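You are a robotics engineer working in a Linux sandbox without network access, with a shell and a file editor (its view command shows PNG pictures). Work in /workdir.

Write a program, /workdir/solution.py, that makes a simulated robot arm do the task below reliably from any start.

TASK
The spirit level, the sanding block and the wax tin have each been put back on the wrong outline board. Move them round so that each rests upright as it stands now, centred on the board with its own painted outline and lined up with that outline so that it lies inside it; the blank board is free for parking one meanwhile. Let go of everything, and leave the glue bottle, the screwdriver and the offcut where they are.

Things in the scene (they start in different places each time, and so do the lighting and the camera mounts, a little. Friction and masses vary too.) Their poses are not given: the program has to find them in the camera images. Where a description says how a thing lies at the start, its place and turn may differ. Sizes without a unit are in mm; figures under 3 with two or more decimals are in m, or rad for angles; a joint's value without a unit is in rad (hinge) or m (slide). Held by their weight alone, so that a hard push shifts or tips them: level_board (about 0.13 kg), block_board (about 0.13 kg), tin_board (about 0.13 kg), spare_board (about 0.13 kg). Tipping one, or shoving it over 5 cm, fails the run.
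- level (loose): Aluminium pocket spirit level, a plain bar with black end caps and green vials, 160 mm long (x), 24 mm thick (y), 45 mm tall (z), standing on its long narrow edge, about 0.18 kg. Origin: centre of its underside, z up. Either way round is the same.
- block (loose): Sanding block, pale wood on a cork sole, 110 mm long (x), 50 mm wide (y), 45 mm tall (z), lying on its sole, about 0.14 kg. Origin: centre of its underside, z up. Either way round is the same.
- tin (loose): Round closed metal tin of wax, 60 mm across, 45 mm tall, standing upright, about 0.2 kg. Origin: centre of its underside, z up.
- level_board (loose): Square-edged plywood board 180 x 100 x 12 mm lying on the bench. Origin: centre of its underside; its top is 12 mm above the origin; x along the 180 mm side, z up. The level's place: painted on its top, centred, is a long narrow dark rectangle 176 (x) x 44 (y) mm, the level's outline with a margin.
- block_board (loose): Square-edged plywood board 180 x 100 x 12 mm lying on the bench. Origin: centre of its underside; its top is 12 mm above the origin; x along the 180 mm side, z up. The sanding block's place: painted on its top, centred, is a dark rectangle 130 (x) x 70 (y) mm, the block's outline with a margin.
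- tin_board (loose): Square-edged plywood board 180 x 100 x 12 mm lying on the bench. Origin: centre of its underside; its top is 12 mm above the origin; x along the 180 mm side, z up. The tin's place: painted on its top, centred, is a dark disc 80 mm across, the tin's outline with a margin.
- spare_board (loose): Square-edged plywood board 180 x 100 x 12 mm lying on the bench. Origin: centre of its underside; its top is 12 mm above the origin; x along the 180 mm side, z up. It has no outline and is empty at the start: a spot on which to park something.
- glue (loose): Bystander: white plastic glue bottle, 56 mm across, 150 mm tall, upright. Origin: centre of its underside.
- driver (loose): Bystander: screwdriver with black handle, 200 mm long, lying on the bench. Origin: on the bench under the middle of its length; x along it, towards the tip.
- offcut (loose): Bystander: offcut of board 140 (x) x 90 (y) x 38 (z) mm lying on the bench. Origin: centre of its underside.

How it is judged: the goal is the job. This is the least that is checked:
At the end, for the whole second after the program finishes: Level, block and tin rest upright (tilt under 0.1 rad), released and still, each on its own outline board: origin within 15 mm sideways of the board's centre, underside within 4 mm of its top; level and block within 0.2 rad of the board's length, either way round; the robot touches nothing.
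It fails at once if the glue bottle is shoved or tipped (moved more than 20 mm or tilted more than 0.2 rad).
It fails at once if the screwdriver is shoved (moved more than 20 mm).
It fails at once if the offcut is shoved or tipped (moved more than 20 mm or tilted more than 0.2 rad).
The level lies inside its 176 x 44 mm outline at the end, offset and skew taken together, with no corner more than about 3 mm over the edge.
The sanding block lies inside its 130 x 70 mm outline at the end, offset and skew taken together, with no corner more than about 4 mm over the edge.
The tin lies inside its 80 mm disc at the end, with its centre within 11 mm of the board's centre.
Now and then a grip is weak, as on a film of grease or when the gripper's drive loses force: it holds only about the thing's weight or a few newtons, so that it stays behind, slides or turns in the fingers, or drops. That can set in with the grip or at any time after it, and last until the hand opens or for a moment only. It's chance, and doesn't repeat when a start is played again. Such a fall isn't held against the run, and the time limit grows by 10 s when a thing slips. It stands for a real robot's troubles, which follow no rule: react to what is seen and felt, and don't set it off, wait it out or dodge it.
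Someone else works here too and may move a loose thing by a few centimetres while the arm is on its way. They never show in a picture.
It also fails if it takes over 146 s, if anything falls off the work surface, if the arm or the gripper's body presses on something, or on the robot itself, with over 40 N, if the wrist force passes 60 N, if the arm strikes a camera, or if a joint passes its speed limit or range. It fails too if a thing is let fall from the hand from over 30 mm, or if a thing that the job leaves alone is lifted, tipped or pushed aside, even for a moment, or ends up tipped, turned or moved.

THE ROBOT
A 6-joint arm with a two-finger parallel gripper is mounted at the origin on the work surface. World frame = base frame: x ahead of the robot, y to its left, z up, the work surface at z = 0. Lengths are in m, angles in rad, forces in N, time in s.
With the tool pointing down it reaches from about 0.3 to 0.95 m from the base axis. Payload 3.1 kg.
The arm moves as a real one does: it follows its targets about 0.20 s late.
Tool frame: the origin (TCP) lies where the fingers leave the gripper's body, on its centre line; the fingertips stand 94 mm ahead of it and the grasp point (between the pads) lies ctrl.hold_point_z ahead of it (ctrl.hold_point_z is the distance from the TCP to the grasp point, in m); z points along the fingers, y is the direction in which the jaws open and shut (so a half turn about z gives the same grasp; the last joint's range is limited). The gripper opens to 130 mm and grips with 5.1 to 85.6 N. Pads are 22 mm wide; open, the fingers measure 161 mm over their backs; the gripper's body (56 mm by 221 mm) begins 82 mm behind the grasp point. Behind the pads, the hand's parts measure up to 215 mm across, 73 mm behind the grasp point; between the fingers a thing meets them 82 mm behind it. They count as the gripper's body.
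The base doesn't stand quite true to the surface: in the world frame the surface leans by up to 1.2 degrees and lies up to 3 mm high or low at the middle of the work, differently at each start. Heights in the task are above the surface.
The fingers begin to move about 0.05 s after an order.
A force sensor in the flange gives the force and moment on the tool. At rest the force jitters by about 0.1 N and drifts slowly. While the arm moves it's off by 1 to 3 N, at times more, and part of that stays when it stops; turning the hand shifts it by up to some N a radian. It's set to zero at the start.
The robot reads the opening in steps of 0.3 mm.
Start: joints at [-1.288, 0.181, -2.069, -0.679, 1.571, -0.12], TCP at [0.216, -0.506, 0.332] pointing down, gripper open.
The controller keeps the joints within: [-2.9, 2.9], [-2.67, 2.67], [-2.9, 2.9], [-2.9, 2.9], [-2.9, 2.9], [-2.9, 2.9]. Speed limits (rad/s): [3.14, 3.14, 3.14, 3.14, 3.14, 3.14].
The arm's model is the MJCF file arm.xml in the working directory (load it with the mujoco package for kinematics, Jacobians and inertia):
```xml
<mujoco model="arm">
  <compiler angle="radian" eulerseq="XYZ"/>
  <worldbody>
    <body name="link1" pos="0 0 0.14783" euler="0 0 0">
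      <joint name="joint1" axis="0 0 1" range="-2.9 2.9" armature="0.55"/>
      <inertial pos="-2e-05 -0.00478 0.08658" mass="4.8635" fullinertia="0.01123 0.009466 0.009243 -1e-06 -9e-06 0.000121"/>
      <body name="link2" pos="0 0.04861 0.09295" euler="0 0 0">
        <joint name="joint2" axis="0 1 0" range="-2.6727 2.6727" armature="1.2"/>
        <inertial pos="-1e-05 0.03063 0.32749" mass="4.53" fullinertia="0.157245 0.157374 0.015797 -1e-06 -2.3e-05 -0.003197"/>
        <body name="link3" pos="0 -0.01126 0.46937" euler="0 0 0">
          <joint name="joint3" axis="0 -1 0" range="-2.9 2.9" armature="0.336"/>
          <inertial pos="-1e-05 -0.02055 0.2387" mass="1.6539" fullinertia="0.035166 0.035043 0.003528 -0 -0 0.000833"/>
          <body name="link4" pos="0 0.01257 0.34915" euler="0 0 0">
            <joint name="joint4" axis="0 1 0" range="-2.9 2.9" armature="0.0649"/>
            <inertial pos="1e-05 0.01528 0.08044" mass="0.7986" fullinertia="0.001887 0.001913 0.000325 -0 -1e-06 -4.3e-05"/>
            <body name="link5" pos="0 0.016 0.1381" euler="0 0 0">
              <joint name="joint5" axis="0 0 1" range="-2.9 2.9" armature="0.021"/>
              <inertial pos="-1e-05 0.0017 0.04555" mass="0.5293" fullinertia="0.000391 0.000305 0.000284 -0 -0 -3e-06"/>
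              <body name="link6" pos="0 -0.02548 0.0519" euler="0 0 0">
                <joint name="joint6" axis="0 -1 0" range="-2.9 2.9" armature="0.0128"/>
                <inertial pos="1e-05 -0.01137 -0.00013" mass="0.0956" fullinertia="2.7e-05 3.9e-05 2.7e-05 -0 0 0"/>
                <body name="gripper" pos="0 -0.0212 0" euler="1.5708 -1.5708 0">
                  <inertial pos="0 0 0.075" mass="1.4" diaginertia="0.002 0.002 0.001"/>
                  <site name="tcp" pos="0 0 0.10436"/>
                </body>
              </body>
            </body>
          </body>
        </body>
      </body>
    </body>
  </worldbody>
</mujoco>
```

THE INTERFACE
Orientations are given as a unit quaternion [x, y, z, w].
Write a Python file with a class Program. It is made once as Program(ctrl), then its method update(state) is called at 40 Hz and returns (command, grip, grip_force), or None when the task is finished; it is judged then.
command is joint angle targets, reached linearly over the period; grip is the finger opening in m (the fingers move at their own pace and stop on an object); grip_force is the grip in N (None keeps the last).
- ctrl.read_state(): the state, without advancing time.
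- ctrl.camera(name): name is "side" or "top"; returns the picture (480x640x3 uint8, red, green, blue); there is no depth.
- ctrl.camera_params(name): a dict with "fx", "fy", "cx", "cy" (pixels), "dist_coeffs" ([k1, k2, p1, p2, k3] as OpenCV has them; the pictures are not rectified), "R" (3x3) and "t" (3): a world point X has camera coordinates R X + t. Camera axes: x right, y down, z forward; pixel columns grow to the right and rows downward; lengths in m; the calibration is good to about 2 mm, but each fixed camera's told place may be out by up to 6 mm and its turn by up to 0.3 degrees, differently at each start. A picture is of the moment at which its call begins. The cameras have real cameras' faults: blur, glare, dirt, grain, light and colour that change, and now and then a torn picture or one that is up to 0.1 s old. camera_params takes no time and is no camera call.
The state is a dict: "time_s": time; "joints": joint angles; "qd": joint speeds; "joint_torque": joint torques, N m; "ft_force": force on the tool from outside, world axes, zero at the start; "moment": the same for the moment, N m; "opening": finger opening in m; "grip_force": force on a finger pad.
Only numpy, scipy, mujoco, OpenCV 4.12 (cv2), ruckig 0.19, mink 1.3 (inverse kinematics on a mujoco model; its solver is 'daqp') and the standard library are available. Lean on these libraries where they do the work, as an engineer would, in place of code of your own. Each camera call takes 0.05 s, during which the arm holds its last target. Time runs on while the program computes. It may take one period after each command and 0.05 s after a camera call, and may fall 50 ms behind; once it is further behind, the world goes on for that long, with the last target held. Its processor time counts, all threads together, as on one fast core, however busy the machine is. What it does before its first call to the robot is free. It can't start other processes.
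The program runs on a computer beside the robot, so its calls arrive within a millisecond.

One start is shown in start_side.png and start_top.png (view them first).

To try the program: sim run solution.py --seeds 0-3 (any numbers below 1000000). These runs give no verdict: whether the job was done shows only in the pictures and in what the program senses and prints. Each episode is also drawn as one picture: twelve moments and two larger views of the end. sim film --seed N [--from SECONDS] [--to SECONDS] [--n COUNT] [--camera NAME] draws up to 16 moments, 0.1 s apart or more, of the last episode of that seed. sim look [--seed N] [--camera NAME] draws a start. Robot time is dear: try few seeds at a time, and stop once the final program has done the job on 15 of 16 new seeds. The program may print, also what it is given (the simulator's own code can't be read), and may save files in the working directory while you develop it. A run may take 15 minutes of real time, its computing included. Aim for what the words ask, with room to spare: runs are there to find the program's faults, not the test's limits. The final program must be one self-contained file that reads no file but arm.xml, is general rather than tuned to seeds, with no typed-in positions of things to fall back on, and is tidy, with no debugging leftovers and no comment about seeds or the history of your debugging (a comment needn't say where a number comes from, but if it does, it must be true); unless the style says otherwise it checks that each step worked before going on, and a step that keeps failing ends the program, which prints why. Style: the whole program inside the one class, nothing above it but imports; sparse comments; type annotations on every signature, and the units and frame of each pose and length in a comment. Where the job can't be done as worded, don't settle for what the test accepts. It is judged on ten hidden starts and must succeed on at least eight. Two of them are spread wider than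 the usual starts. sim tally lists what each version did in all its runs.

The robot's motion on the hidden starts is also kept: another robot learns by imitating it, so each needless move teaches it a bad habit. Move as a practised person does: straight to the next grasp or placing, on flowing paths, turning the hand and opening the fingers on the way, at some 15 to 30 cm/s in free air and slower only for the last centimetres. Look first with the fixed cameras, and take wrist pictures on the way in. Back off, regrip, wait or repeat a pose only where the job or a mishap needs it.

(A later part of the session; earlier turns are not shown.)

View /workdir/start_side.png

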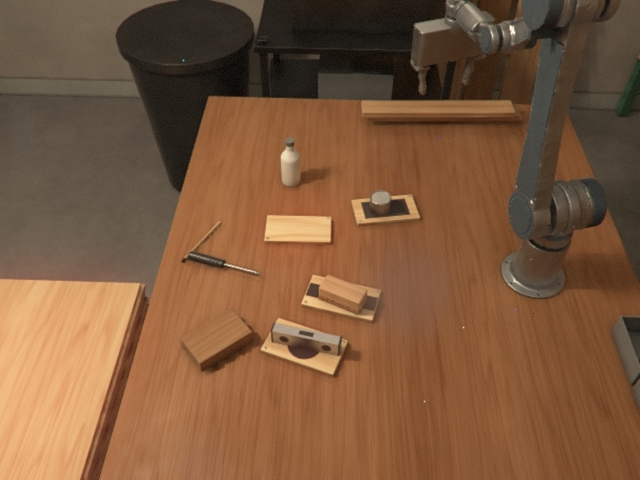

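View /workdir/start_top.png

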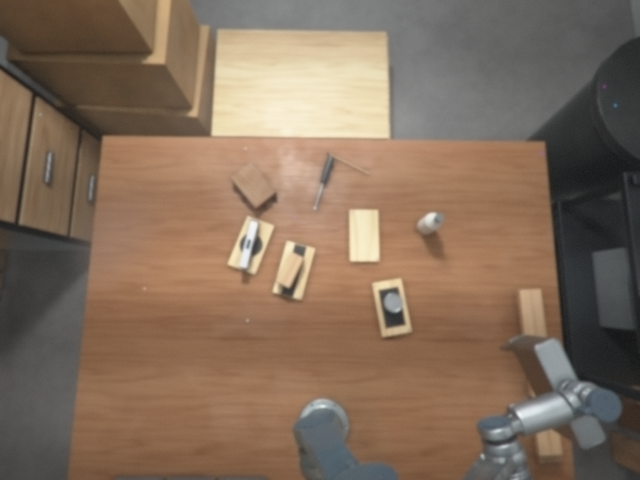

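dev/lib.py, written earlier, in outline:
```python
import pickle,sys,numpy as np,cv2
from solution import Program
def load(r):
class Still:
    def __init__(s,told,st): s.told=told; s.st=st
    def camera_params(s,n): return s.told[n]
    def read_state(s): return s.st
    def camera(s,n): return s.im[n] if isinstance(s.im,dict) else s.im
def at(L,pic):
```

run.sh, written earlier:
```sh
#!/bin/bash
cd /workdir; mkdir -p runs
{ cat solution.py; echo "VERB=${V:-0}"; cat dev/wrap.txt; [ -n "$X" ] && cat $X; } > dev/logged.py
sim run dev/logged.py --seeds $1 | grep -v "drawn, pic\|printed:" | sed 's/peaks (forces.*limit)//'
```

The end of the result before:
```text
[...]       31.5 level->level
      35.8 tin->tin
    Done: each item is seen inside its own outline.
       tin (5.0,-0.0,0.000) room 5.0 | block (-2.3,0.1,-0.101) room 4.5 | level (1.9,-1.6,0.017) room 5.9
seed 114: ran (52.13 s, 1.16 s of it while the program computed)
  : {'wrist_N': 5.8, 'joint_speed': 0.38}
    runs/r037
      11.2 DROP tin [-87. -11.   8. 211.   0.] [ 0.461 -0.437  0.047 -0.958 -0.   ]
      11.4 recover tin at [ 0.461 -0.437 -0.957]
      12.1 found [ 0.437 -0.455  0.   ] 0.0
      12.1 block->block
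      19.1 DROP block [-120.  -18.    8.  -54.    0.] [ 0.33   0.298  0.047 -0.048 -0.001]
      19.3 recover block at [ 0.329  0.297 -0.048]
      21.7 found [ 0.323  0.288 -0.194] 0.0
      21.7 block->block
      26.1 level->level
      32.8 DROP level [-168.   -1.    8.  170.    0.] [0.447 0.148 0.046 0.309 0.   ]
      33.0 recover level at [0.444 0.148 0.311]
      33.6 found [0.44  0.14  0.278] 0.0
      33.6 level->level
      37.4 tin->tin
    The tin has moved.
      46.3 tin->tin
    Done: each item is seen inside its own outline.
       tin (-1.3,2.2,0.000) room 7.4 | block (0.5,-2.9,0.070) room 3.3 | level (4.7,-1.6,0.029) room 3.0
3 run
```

```bash
cd /workdir; awk 'length>120{print FILENAME": "FNR": "length}' solution.py; wc -l solution.py; sed -n 1,150p solution.py; sed -n '/# ---- Motion/,/def glance/p' solution.py
```

```bash
cd /workdir; dev/run.sh 116-119; cat > dev/plot.py <<'E'
from lib import *
rows=[]
for r in sys.argv[1:]:
    R=load(r)['rec'];t=np.array([x[0]['time_s'] for x in R]);h=np.array([x[2] for x in R]);op=np.array([x[0]['opening'] for x in R])
    v=np.linalg.norm(np.gradient(h[:,:3],t,axis=0),axis=1)
    im=np.full((330,1900,3),255,'u1')
    for y in(.1,.2,.3): cv2.line(im,(0,int(320-y*900)),(1900,int(320-y*900)),(220,220,220))
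    for s in range(36): cv2.line(im,(s*54,0),(s*54,330),(235,235,235))
    for a,c in((v,(0,0,0)),(h[:,2],(255,0,0)),(op,(0,160,0)),(h[:,3]*.08+.2,(0,0,255))):
        cv2.polylines(im,[np.c_[t*54,320-a*900].astype('i4')],False,c,1,cv2.LINE_AA)
    rows.append(im)
cv2.imwrite('/workdir/pics/p.png',np.vstack(rows))
E
python dev/plot.py 40 41 42 43
```

View /workdir/pics/p.png

```text
solution.py: 509: 125
solution.py: 761: 121
solution.py: 786: 123
solution.py: 868: 127
solution.py: 893: 122
solution.py: 954: 129
990 solution.py
from dataclasses import dataclass, field, replace
from typing import Any, Callable, Generator, Iterator

import cv2
import mink
import mujoco
import numpy as np
import ruckig
from numpy.lib.stride_tricks import sliding_window_view
from scipy.optimize import linear_sum_assignment
from scipy.spatial.transform import Rotation


class Program:
    """Moves the level, the block and the tin onto their own outline boards.

    Units are m, rad, N and s unless marked px. The bench frame has the base frame's x and y,
    with z the height above the leaning bench. A thing's pose is (x, y, yaw) in the bench frame.
    A hand pose is (x, y, z, yaw, pitch) of the grasp point in the bench frame: at yaw 0 the jaws
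    close along y, and pitch leans the hand about the jaw axis. A thing's own frame has its origin
    at the centre of its underside, x along its length and z up.
    """

    PERIOD = 0.025  # s
    CAMERAS = ("side", "top")
    ITEMS = ("tin", "block", "level")  # in order of preference for parking
    ROUND = ("tin", "glue")
    SIZE = {  # m, own frame
        "level": (0.160, 0.024, 0.045), "block": (0.110, 0.050, 0.045), "tin": (0.060, 0.060, 0.045),
        "board": (0.180, 0.100, 0.012), "offcut": (0.140, 0.090, 0.038), "glue": (0.056, 0.056, 0.150),
    }
    OUTLINE = {"level": (0.176, 0.044), "block": (0.130, 0.070), "tin": (0.080, 0.080)}  # m, board's frame
    SPOTS = {  # m, own frame: points at which a thing shows its plain colour
        "level": [(x, 0, 0.045) for x in (-0.065, -0.048, -0.03, 0.03, 0.048, 0.065)],
        "block": [(x, y, 0.045) for x in (-0.045, -0.022, 0, 0.022, 0.045) for y in (-0.016, 0, 0.016)],
        "tin": [(x, y, 0.045) for x in (-0.014, 0, 0.014) for y in (-0.014, 0, 0.014)],
        "glue": [(0, 0, z) for z in (0.05, 0.065, 0.08, 0.095, 0.11)],
    }
    BOARD_TOP = 0.012  # m above the bench
    GRASP_HEIGHT = 0.026  # m above the item's underside
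    GRIP_FORCE = 25.0  # N
    RELEASE = 0.016  # m by which the jaws open to let go
    NO_ROOM = 30.0  # cost of a hand pose that cannot be used
    CRUISE, RISE, CAREFUL, CREEP = 0.27, 0.2, 0.055, 0.014  # m/s
    CELL = 0.003  # m, step of the search grid on the bench
    FAINT = 0.035  # contrast per px at which an edge counts half
    PALE = np.array([0.7, -0.5, 1.0], np.float32)  # change of colour from bench or paint to bare plywood
    CLUTTER = 0.25  # edge score given to what cannot be seen
    FOUND = {"tin": 0.33, "level": 0.4, "block": 0.5, "board": 0.45, "offcut": 0.45, "glue": 0.42}  # least fit quality
    UNSURE = np.diag([0.004, 0.004, 0.05]) ** 2  # covariance of a pose not yet fitted
    ARM_BOXES = (  # body, centre and half size in m in that body's frame
        ("link2", (0, 0.035, 0.24), (0.07, 0.09, 0.31)),
        ("link3", (0, -0.02, 0.0), (0.07, 0.07, 0.07)),
        ("link3", (0, -0.025, 0.19), (0.045, 0.05, 0.2)),
        ("link4", (0, 0.015, 0.07), (0.037, 0.04, 0.11)),
        ("link5", (0, 0.005, 0.05), (0.036, 0.045, 0.036)),
        ("gripper", (0, 0, 0.068), (0.029, 0.111, 0.044)),
    )

    @dataclass(eq=False)
    class Thing:
        kind: str
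        pose: np.ndarray  # (x, y, yaw), bench frame
        base: float = 0.0  # m, underside above the bench
        paint: str = ""  # the item whose outline a board bears
        cov: np.ndarray = field(default_factory=lambda: Program.UNSURE)  # of pose
        rumour: np.ndarray | None = None  # pose at which one picture alone has shown it
        doubted: bool = False  # the last picture did not show it at its pose
        pin: np.ndarray | None = None  # hand pose at which it was let go, until it is next seen
        seen: bool = True  # since it was last handled
        misses: int = 0  # pictures in a row in which it should have shown and did not
        earlier: dict[str, Any] = field(default_factory=dict)  # by camera, a view of it where it is now

        @property
        def lost(self) -> bool:
            return self.misses >= 2

    @dataclass
    class View:
        camera: str
        colour: np.ndarray  # brightness and two colour differences, relative to the local light
        hidden: np.ndarray  # 1 where the robot may be in the way
        warmth: float  # of the bench's colour

    @dataclass
    class Fit:
        pose: np.ndarray  # (x, y, yaw), bench frame
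        cov: np.ndarray
        visible: float  # share of the edges not hidden
        quality: float  # share of the visible edges found

    class Failure(Exception):
        pass

    def __init__(self, ctrl: Any) -> None:
        cv2.setNumThreads(1)
        self.ctrl = ctrl
        self.shapes = self.make_shapes()
        self.rims = {kind: self.make_rim(kind) for kind in self.SIZE}
        self.model = mujoco.MjModel.from_xml_path("arm.xml")
        self.data = mujoco.MjData(self.model)
        self.arm = mink.Configuration(self.model)
        self.task = mink.FrameTask("tcp", "site", 1.0, 1.0)
        self.limits = [mink.ConfigurationLimit(self.model, min_distance_from_limits=0.02)]

        # Base frame: each camera's error of turn and of place, then the bench's x slope, y slope and height.
        self.calib = np.zeros(15)
        self.calib_cov = np.diag(np.r_[np.repeat([0.0025, 0.0035, 0.0025, 0.0035], 3), 0.011, 0.011, 0.002] ** 2)
        self.told = {camera: ctrl.camera_params(camera) for camera in self.CAMERAS}
        self.mounts = {camera: self.mount(camera, self.calib) for camera in self.CAMERAS}

        self.things: list[Program.Thing] = []
        self.held: Program.Thing | None = None
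        self.hold = np.zeros(5)  # hand pose in the own frame of the item being handled
        self.backlog: list[tuple[Program.View, Program.Thing]] = []
        self.looked_at = 0.0  # s
        self.due = ""  # the camera to use in the next period
        self.changes = 0  # how often a thing was found moved

        self.state = ctrl.read_state()
        self.clock = self.state["time_s"]
        self.arm.update(self.state["joints"])
        self.hand = self.hand_pose(self.state["joints"], 0.0)  # measured
        self.aim = self.hand.copy()  # commanded now
        self.goal = self.hand.copy()  # where the command is heading
        self.slow_zones: list[tuple[float, float]] = []  # below a height (m, bench frame), a speed down (m/s)
        self.free_force = 0.0  # N, upward force read when nothing is touched
        self.opening = 0.13
        self.sweep = self.make_profile(self.aim[[0, 1, 3, 4]], [0.7, 0.7, 3.0, 2.0], 0.14)
        self.hoist = self.make_profile(self.aim[[2]], [0.9], 0.02)
        self.script = self.job()

    def update(self, state: dict[str, Any]) -> tuple[np.ndarray, float, float] | None:
        self.state = state
        self.hand = self.hand_pose(state["joints"], self.aim[3])
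        try:
            next(self.script)
        except StopIteration:
            return None
        except self.Failure as failure:
            print(f"Giving up: {failure}")
            return None
        return self.steer(), self.opening, self.GRIP_FORCE

    # ---- The job ----

    def job(self) -> Iterator[None]:
        self.survey()
        tries = dict.fromkeys(self.ITEMS, 0)
        while True:
    # ---- Motion ----

    def travel(self, target: Callable[[], np.ndarray], focus: Thing) -> Generator[None, None, bool]:
        """Arches over what is in the way and down to a hand pose that follows the focus as it is seen."""
        loaded, forces = self.held is not None, []
        slope = max(self.aim[2] - 0.09, 0) / max(np.linalg.norm((target() - self.aim)[:2]), 0.1)
        ceiling, interval, patience = self.aim[2], 0.4, 60
        for _ in range(600):
            self.glance(focus, interval)
            goal = target()
            way = goal - self.aim
            gap = np.linalg.norm(way[:2]) + 0.06 * np.abs(way[3:]).sum()
            shares = np.linspace(0, 1, 4 + int(gap / 0.025))
            opening = max(self.opening, self.state["opening"])
            floors = np.maximum(self.headroom(self.aim + shares[:, None] * way, opening, 0.025, self.held), 0.054)
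            entry = goal[2] + (0.008 if loaded else 0.036)  # below it the hand must be lined up
            lined_up = gap < 0.007 or (gap < 0.03 and self.aim[2] > entry + 0.008)
            if lined_up or self.aim[2] > floors[shares * gap < 0.07].max() + (-0.008 if loaded else 0.002):
                self.goal = goal.copy()
            in_doubt = focus.doubted and lined_up and patience > 0
            patience -= in_doubt
            cruise = max(floors.max() + (0.018 if loaded else 0.028), min(ceiling, 0.072 + slope * gap))
            self.goal[2] = cruise + 0.001 * (60 - patience) if in_doubt else goal[2] if lined_up else cruise
            self.slow_zones = [(goal[2] + 0.02, self.CAREFUL), (goal[2] + 0.004, self.CREEP)]
            if not loaded:
                self.slow_zones = [(entry + 0.002, self.CAREFUL)]
            # The last pictures come before contact is possible, as the force cannot be read during one.
            entering = lined_up and not in_doubt and self.aim[2] < self.slow_zones[0][0]
            interval = np.inf if entering else 0.1 if focus.doubted and gap < 0.15 else 0.22 if gap < 0.05 else 0.4

            forces.append(self.state["ft_force"][2])
            self.free_force = float(np.median(forces[-20:]))
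            bumped = lined_up and self.hand[2] > self.aim[2] + 0.002 and forces[-1] - self.free_force > 5.0
            if (not self.grips(self.held)) if loaded else (bumped or focus.lost):
                self.halt()
                return False
            error = self.hand - goal
            if loaded:
                if bumped or (gap < 0.002 and self.aim[2] < goal[2] + 0.008 and not in_doubt):
                    return True
            elif np.linalg.norm(error[:2]) < 0.003 and error[2] < 0.005 and np.abs(error[3:]).max() < 0.02:
                return True
            yield
        raise self.Failure("the arm does not reach its goal")

    def back_off(self, height: float, retreat: float) -> Iterator[None]:
        """Rises to height (m, bench frame), then draws in towards the base by up to retreat (m)."""
        radius = np.linalg.norm(self.aim[:2])
        spot = self.aim[:2] * max(radius - retreat, min(radius, 0.3)) / radius
        self.goal[2] = max(height, self.aim[2])
        for _ in range(200):
            if retreat and self.aim[2] > self.goal[2] - 0.05:
                self.goal[:2] = spot
            if self.hand[2] > self.goal[2] - 0.012 and np.linalg.norm(self.hand[:2] - self.goal[:2]) < 0.008:
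                return
            yield
        raise self.Failure("the arm does not back off")

    def halt(self) -> None:
        """Takes back the downward command that the lagging arm has yet to follow, and brakes."""
        order = self.hoist[1]
        if self.hand[2] > self.aim[2]:
            self.aim[2] = self.hand[2]
            order.current_position = [self.hand[2] + self.bench(self.hand)]
            order.current_velocity = order.current_acceleration = [0.0]
        self.goal = self.aim.copy()
        self.goal[[0, 1, 3, 4]] += 0.25 * np.array(self.sweep[1].current_velocity)

    def make_profile(self, start: np.ndarray, acceleration: list[float], ramp: float) -> tuple[Any, Any, Any]:
        order = ruckig.InputParameter(len(start))
        order.current_position = start.tolist()
        order.max_acceleration = acceleration
        order.max_jerk = [a / ramp for a in acceleration]
        order.synchronization = ruckig.Synchronization.Phase
        return ruckig.Ruckig(len(start), self.PERIOD), order, ruckig.OutputParameter(len(start))

    def steer(self) -> np.ndarray:
        """Joint targets one period further along smooth horizontal and vertical profiles to the goal."""
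        now = self.ctrl.read_state()["time_s"]
        now += self.PERIOD * bool(self.due)  # running ahead of a picture evens out the pause that it takes
        steps, self.clock = int(np.clip(round((now - self.clock) / self.PERIOD), 1, 2)), now
        sweep, hoist = self.sweep[1], self.hoist[1]
        if np.abs(self.goal[[0, 1, 3, 4]] - sweep.target_position).max() > 1e-6:
            heading = np.abs(self.goal[:2] - self.aim[:2]) + 1e-6
            shares = np.maximum(heading / np.linalg.norm(heading), 0.4)
            sweep.max_velocity = [*self.CRUISE * shares, 1.2, 0.8]
            sweep.target_position = self.goal[[0, 1, 3, 4]].tolist()
        hoist.target_position = [self.goal[2] + self.bench(self.aim)]
        for generator, order, result in steps * (self.sweep, self.hoist):
            height = hoist.current_position[0] - self.bench(self.aim)
            limits = [np.sqrt(speed ** 2 + 0.7 * max(height - top, 0)) for top, speed in self.slow_zones]
            hoist.max_velocity, hoist.min_velocity = [self.RISE], [-min([self.RISE, *limits])]
            generator.update(order, result)
            result.pass_to_input(order)
        self.aim[[0, 1, 3, 4]] = sweep.current_position
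        self.aim[2] = hoist.current_position[0] - self.bench(self.aim)

        turn = Rotation.from_euler("ZYX", [self.aim[3], self.aim[4], np.pi]).as_matrix()
        tcp = [*self.aim[:2], hoist.current_position[0]] - self.ctrl.hold_point_z * turn[:, 2]
        self.task.set_target(mink.SE3.from_rotation_and_translation(mink.SO3.from_matrix(turn), tcp))
        for _ in range(2):
            step = mink.solve_ik(self.arm, [self.task], 1.0, "daqp", 1e-6, limits=self.limits)
            self.arm.integrate_inplace(step, 1.0)
        return self.arm.q.copy()

    def hand_pose(self, joints: np.ndarray, yaw: float) -> np.ndarray:
        """Hand pose at the joint angles, its yaw within a half turn of the given one."""
        self.data.qpos[:] = joints
        mujoco.mj_kinematics(self.model, self.data)
        turn = self.data.site("tcp").xmat.reshape(3, 3)
        x, y, z = self.data.site("tcp").xpos + self.ctrl.hold_point_z * turn[:, 2]
        heading, pitch, _ = Rotation.from_matrix(turn).as_euler("ZYX")
        return np.array([x, y, z - self.bench(np.array([x, y])), yaw + (heading - yaw + np.pi) % (2 * np.pi) - np.pi, pitch])

    # ---- Finding and following things ----

    def survey(self) -> None:
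        """Finds everything in the first pictures, and reconciles the two cameras."""
        for _ in range(3):
            views = [self.take_view(camera, 3) for camera in self.CAMERAS]
            self.things = []
            boards = self.find_boards(views)
            self.find_items(views, boards)
            qualities = [max(self.fit(view, t, t.pose).quality for view in views) for t in self.things]
            if min(qualities) > 0.4:
                break
        else:
            raise self.Failure("cannot make out the four boards and the three items")
        self.reconcile(views, self.things, 0.0, 0.0015)
        for kind, radius in (("glue", 0.06), ("offcut", 0.15)):
            tiles = [self.Thing(kind, np.array([x, y, 0.0])) for x in np.arange(0.34 + radius, 0.95, 2 * radius)
                     for y in np.arange(radius - 0.6, 0.6, 2 * radius)]
            found = [self.search(views, tile, radius, self.all_yaws(kind)) for tile in tiles]
            found = [self.search(views, self.Thing(kind, pose), 0.045, self.all_yaws(kind))
                     for _, pose in sorted(found, key=lambda f: -f[0])[:3]]
            self.things.append(self.Thing(kind, max(found, key=lambda f: f[0])[1]))
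        for thing in self.things:
            for view in views:
                self.absorb(thing, self.fit(view, thing, thing.pose))
                thing.earlier[view.camera] = view
        self.looked_at = self.clock = self.ctrl.read_state()["time_s"]

    def all_yaws(self, kind: str) -> np.ndarray:
        return np.zeros(1) if kind in self.ROUND else np.arange(-18, 18) * np.pi / 36

    def find_boards(self, views: list[View]) -> list[Thing]:
        # The grid covers the bench in front of the robot: centre in the bench frame, half size in cells.
        area, reach, yaws = self.Thing("board", np.array([0.57, 0.0, 0.0])), (105, 190), self.all_yaws("board")
        side, top = (self.match(view, area, "board", reach, yaws) for view in views)
        scores = top + np.array([cv2.dilate(layer, np.ones((11, 15))) for layer in side])
        boards = [self.Thing("board", self.peak(scores, area, yaws, 28)[1]) for _ in range(4)]
        self.reconcile(views, boards, 0.024, 0.004)
        return boards

    def find_items(self, views: list[View], boards: list[Thing]) -> None:
        """Tells the boards apart and finds which item stands where on the three that are not blank."""
        laden = sorted(boards, key=lambda board: sum(self.patchiness(view, board) for view in views))[1:]
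        found = [[self.search(views, self.Thing(kind, board.pose, self.BOARD_TOP), 0.06, self.all_yaws(kind))
                  for board in laden] for kind in self.ITEMS]
        _, places = linear_sum_assignment([[-score for score, _ in row] for row in found])
        self.things = [self.Thing(kind, row[i][1], self.BOARD_TOP) for kind, row, i in zip(self.ITEMS, found, places)]
        self.things += boards
        found = [[self.search(views, board, 0.006, board.pose[2:], "outline " + kind)[0] for board in laden]
                 for kind in self.ITEMS]
        for kind, i in zip(self.ITEMS, linear_sum_assignment(found, maximize=True)[1]):
            laden[i].paint = kind
            laden[i].pose = self.search(views, laden[i], 0.03, laden[i].pose[2] + np.arange(-3, 4) * 0.04)[1]

    def patchiness(self, view: View, board: Thing) -> float:
        points = np.mgrid[-0.08:0.081:0.008, -0.032:0.033:0.008, 0:1].reshape(3, -1).T @ self.spin(board.pose[2]).T
        pixels = self.project(view.camera, points + [*board.pose[:2], self.BOARD_TOP])[None].astype(np.float32)
        return float(cv2.remap(view.colour, pixels, None, cv2.INTER_LINEAR)[0].std(0).sum())

    def reconcile(self, views: list[View], things: list[Thing], radius: float, sigma: float) -> None:
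        """Corrects the calibration by where the two cameras, searching within radius (m), put the same things."""
        rows, errors = [], []
        for thing in things:
            yaws = thing.pose[2] + np.array([-0.04, 0.0, 0.04])
            side, top = (self.fit(view, thing, self.search([view], thing, radius, yaws)[1]).pose for view in views)
            rows.append(self.sensitivity("side", thing) - self.sensitivity("top", thing))
            errors.append((side - top)[:2])
            thing.pose = (side + top) / 2
        agree = (np.abs(errors - np.median(errors, axis=0)) < 3.5 * sigma).ravel()
        step = self.learn(np.vstack(rows)[agree], np.ravel(errors)[agree], sigma)
        for thing in things:
            if thing not in self.things:
                thing.pose[:2] -= sum(self.sensitivity(camera, thing) for camera in self.CAMERAS) @ step / 2

    def glance(self, focus: Thing, interval: float) -> None:
```

```text
seed 116: ran (30.22 s, 1.07 s of it while the program computed)
  : {'wrist_N': 10.86, 'joint_speed': 0.36}
    runs/r040
      8.02 grip 14.7 tin h 0.097
      8.17 grip 25.0 tin h 0.091
    Done: each item is seen inside its own outline.
       tin (0.0,0.1,0.000) room 9.9 | block (-0.2,0.4,-0.004) room 9.4 | level (0.7,0.9,-0.022) room 7.0
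seed 117: ran (29.77 s, 1.12 s of it while the program computed)
  : {'wrist_N': 6.91, 'joint_speed': 0.5}
    runs/r042
    Done: each item is seen inside its own outline.
       tin (2.7,-0.7,0.000) room 7.2 | block (-0.1,-0.4,-0.021) room 8.4 | level (-0.3,1.6,0.009) room 7.6
seed 118: ran (29.04 s, 1.02 s of it while the program computed)
  : {'wrist_N': 6.41, 'joint_speed': 0.33}
    runs/r043
      11.64 grip 15.3 block h 0.039
      11.79 grip 25.0 block h 0.042
    Done: each item is seen inside its own outline.
       tin (0.3,2.0,0.000) room 8.0 | block (2.3,0.7,-0.044) room 6.6 | level (2.0,-3.6,-0.006) room 5.8
seed 119: ran (31.32 s, 1.14 s of it while the program computed)
  : {'wrist_N': 7.92, 'joint_speed': 0.26}
    runs/r041
    Done: each item is seen inside its own outline.
       tin (-0.9,1.4,0.000) room 8.3 | block (3.1,2.3,-0.005) room 6.8 | level (1.4,0.7,-0.007) room 6.5
4 run
```

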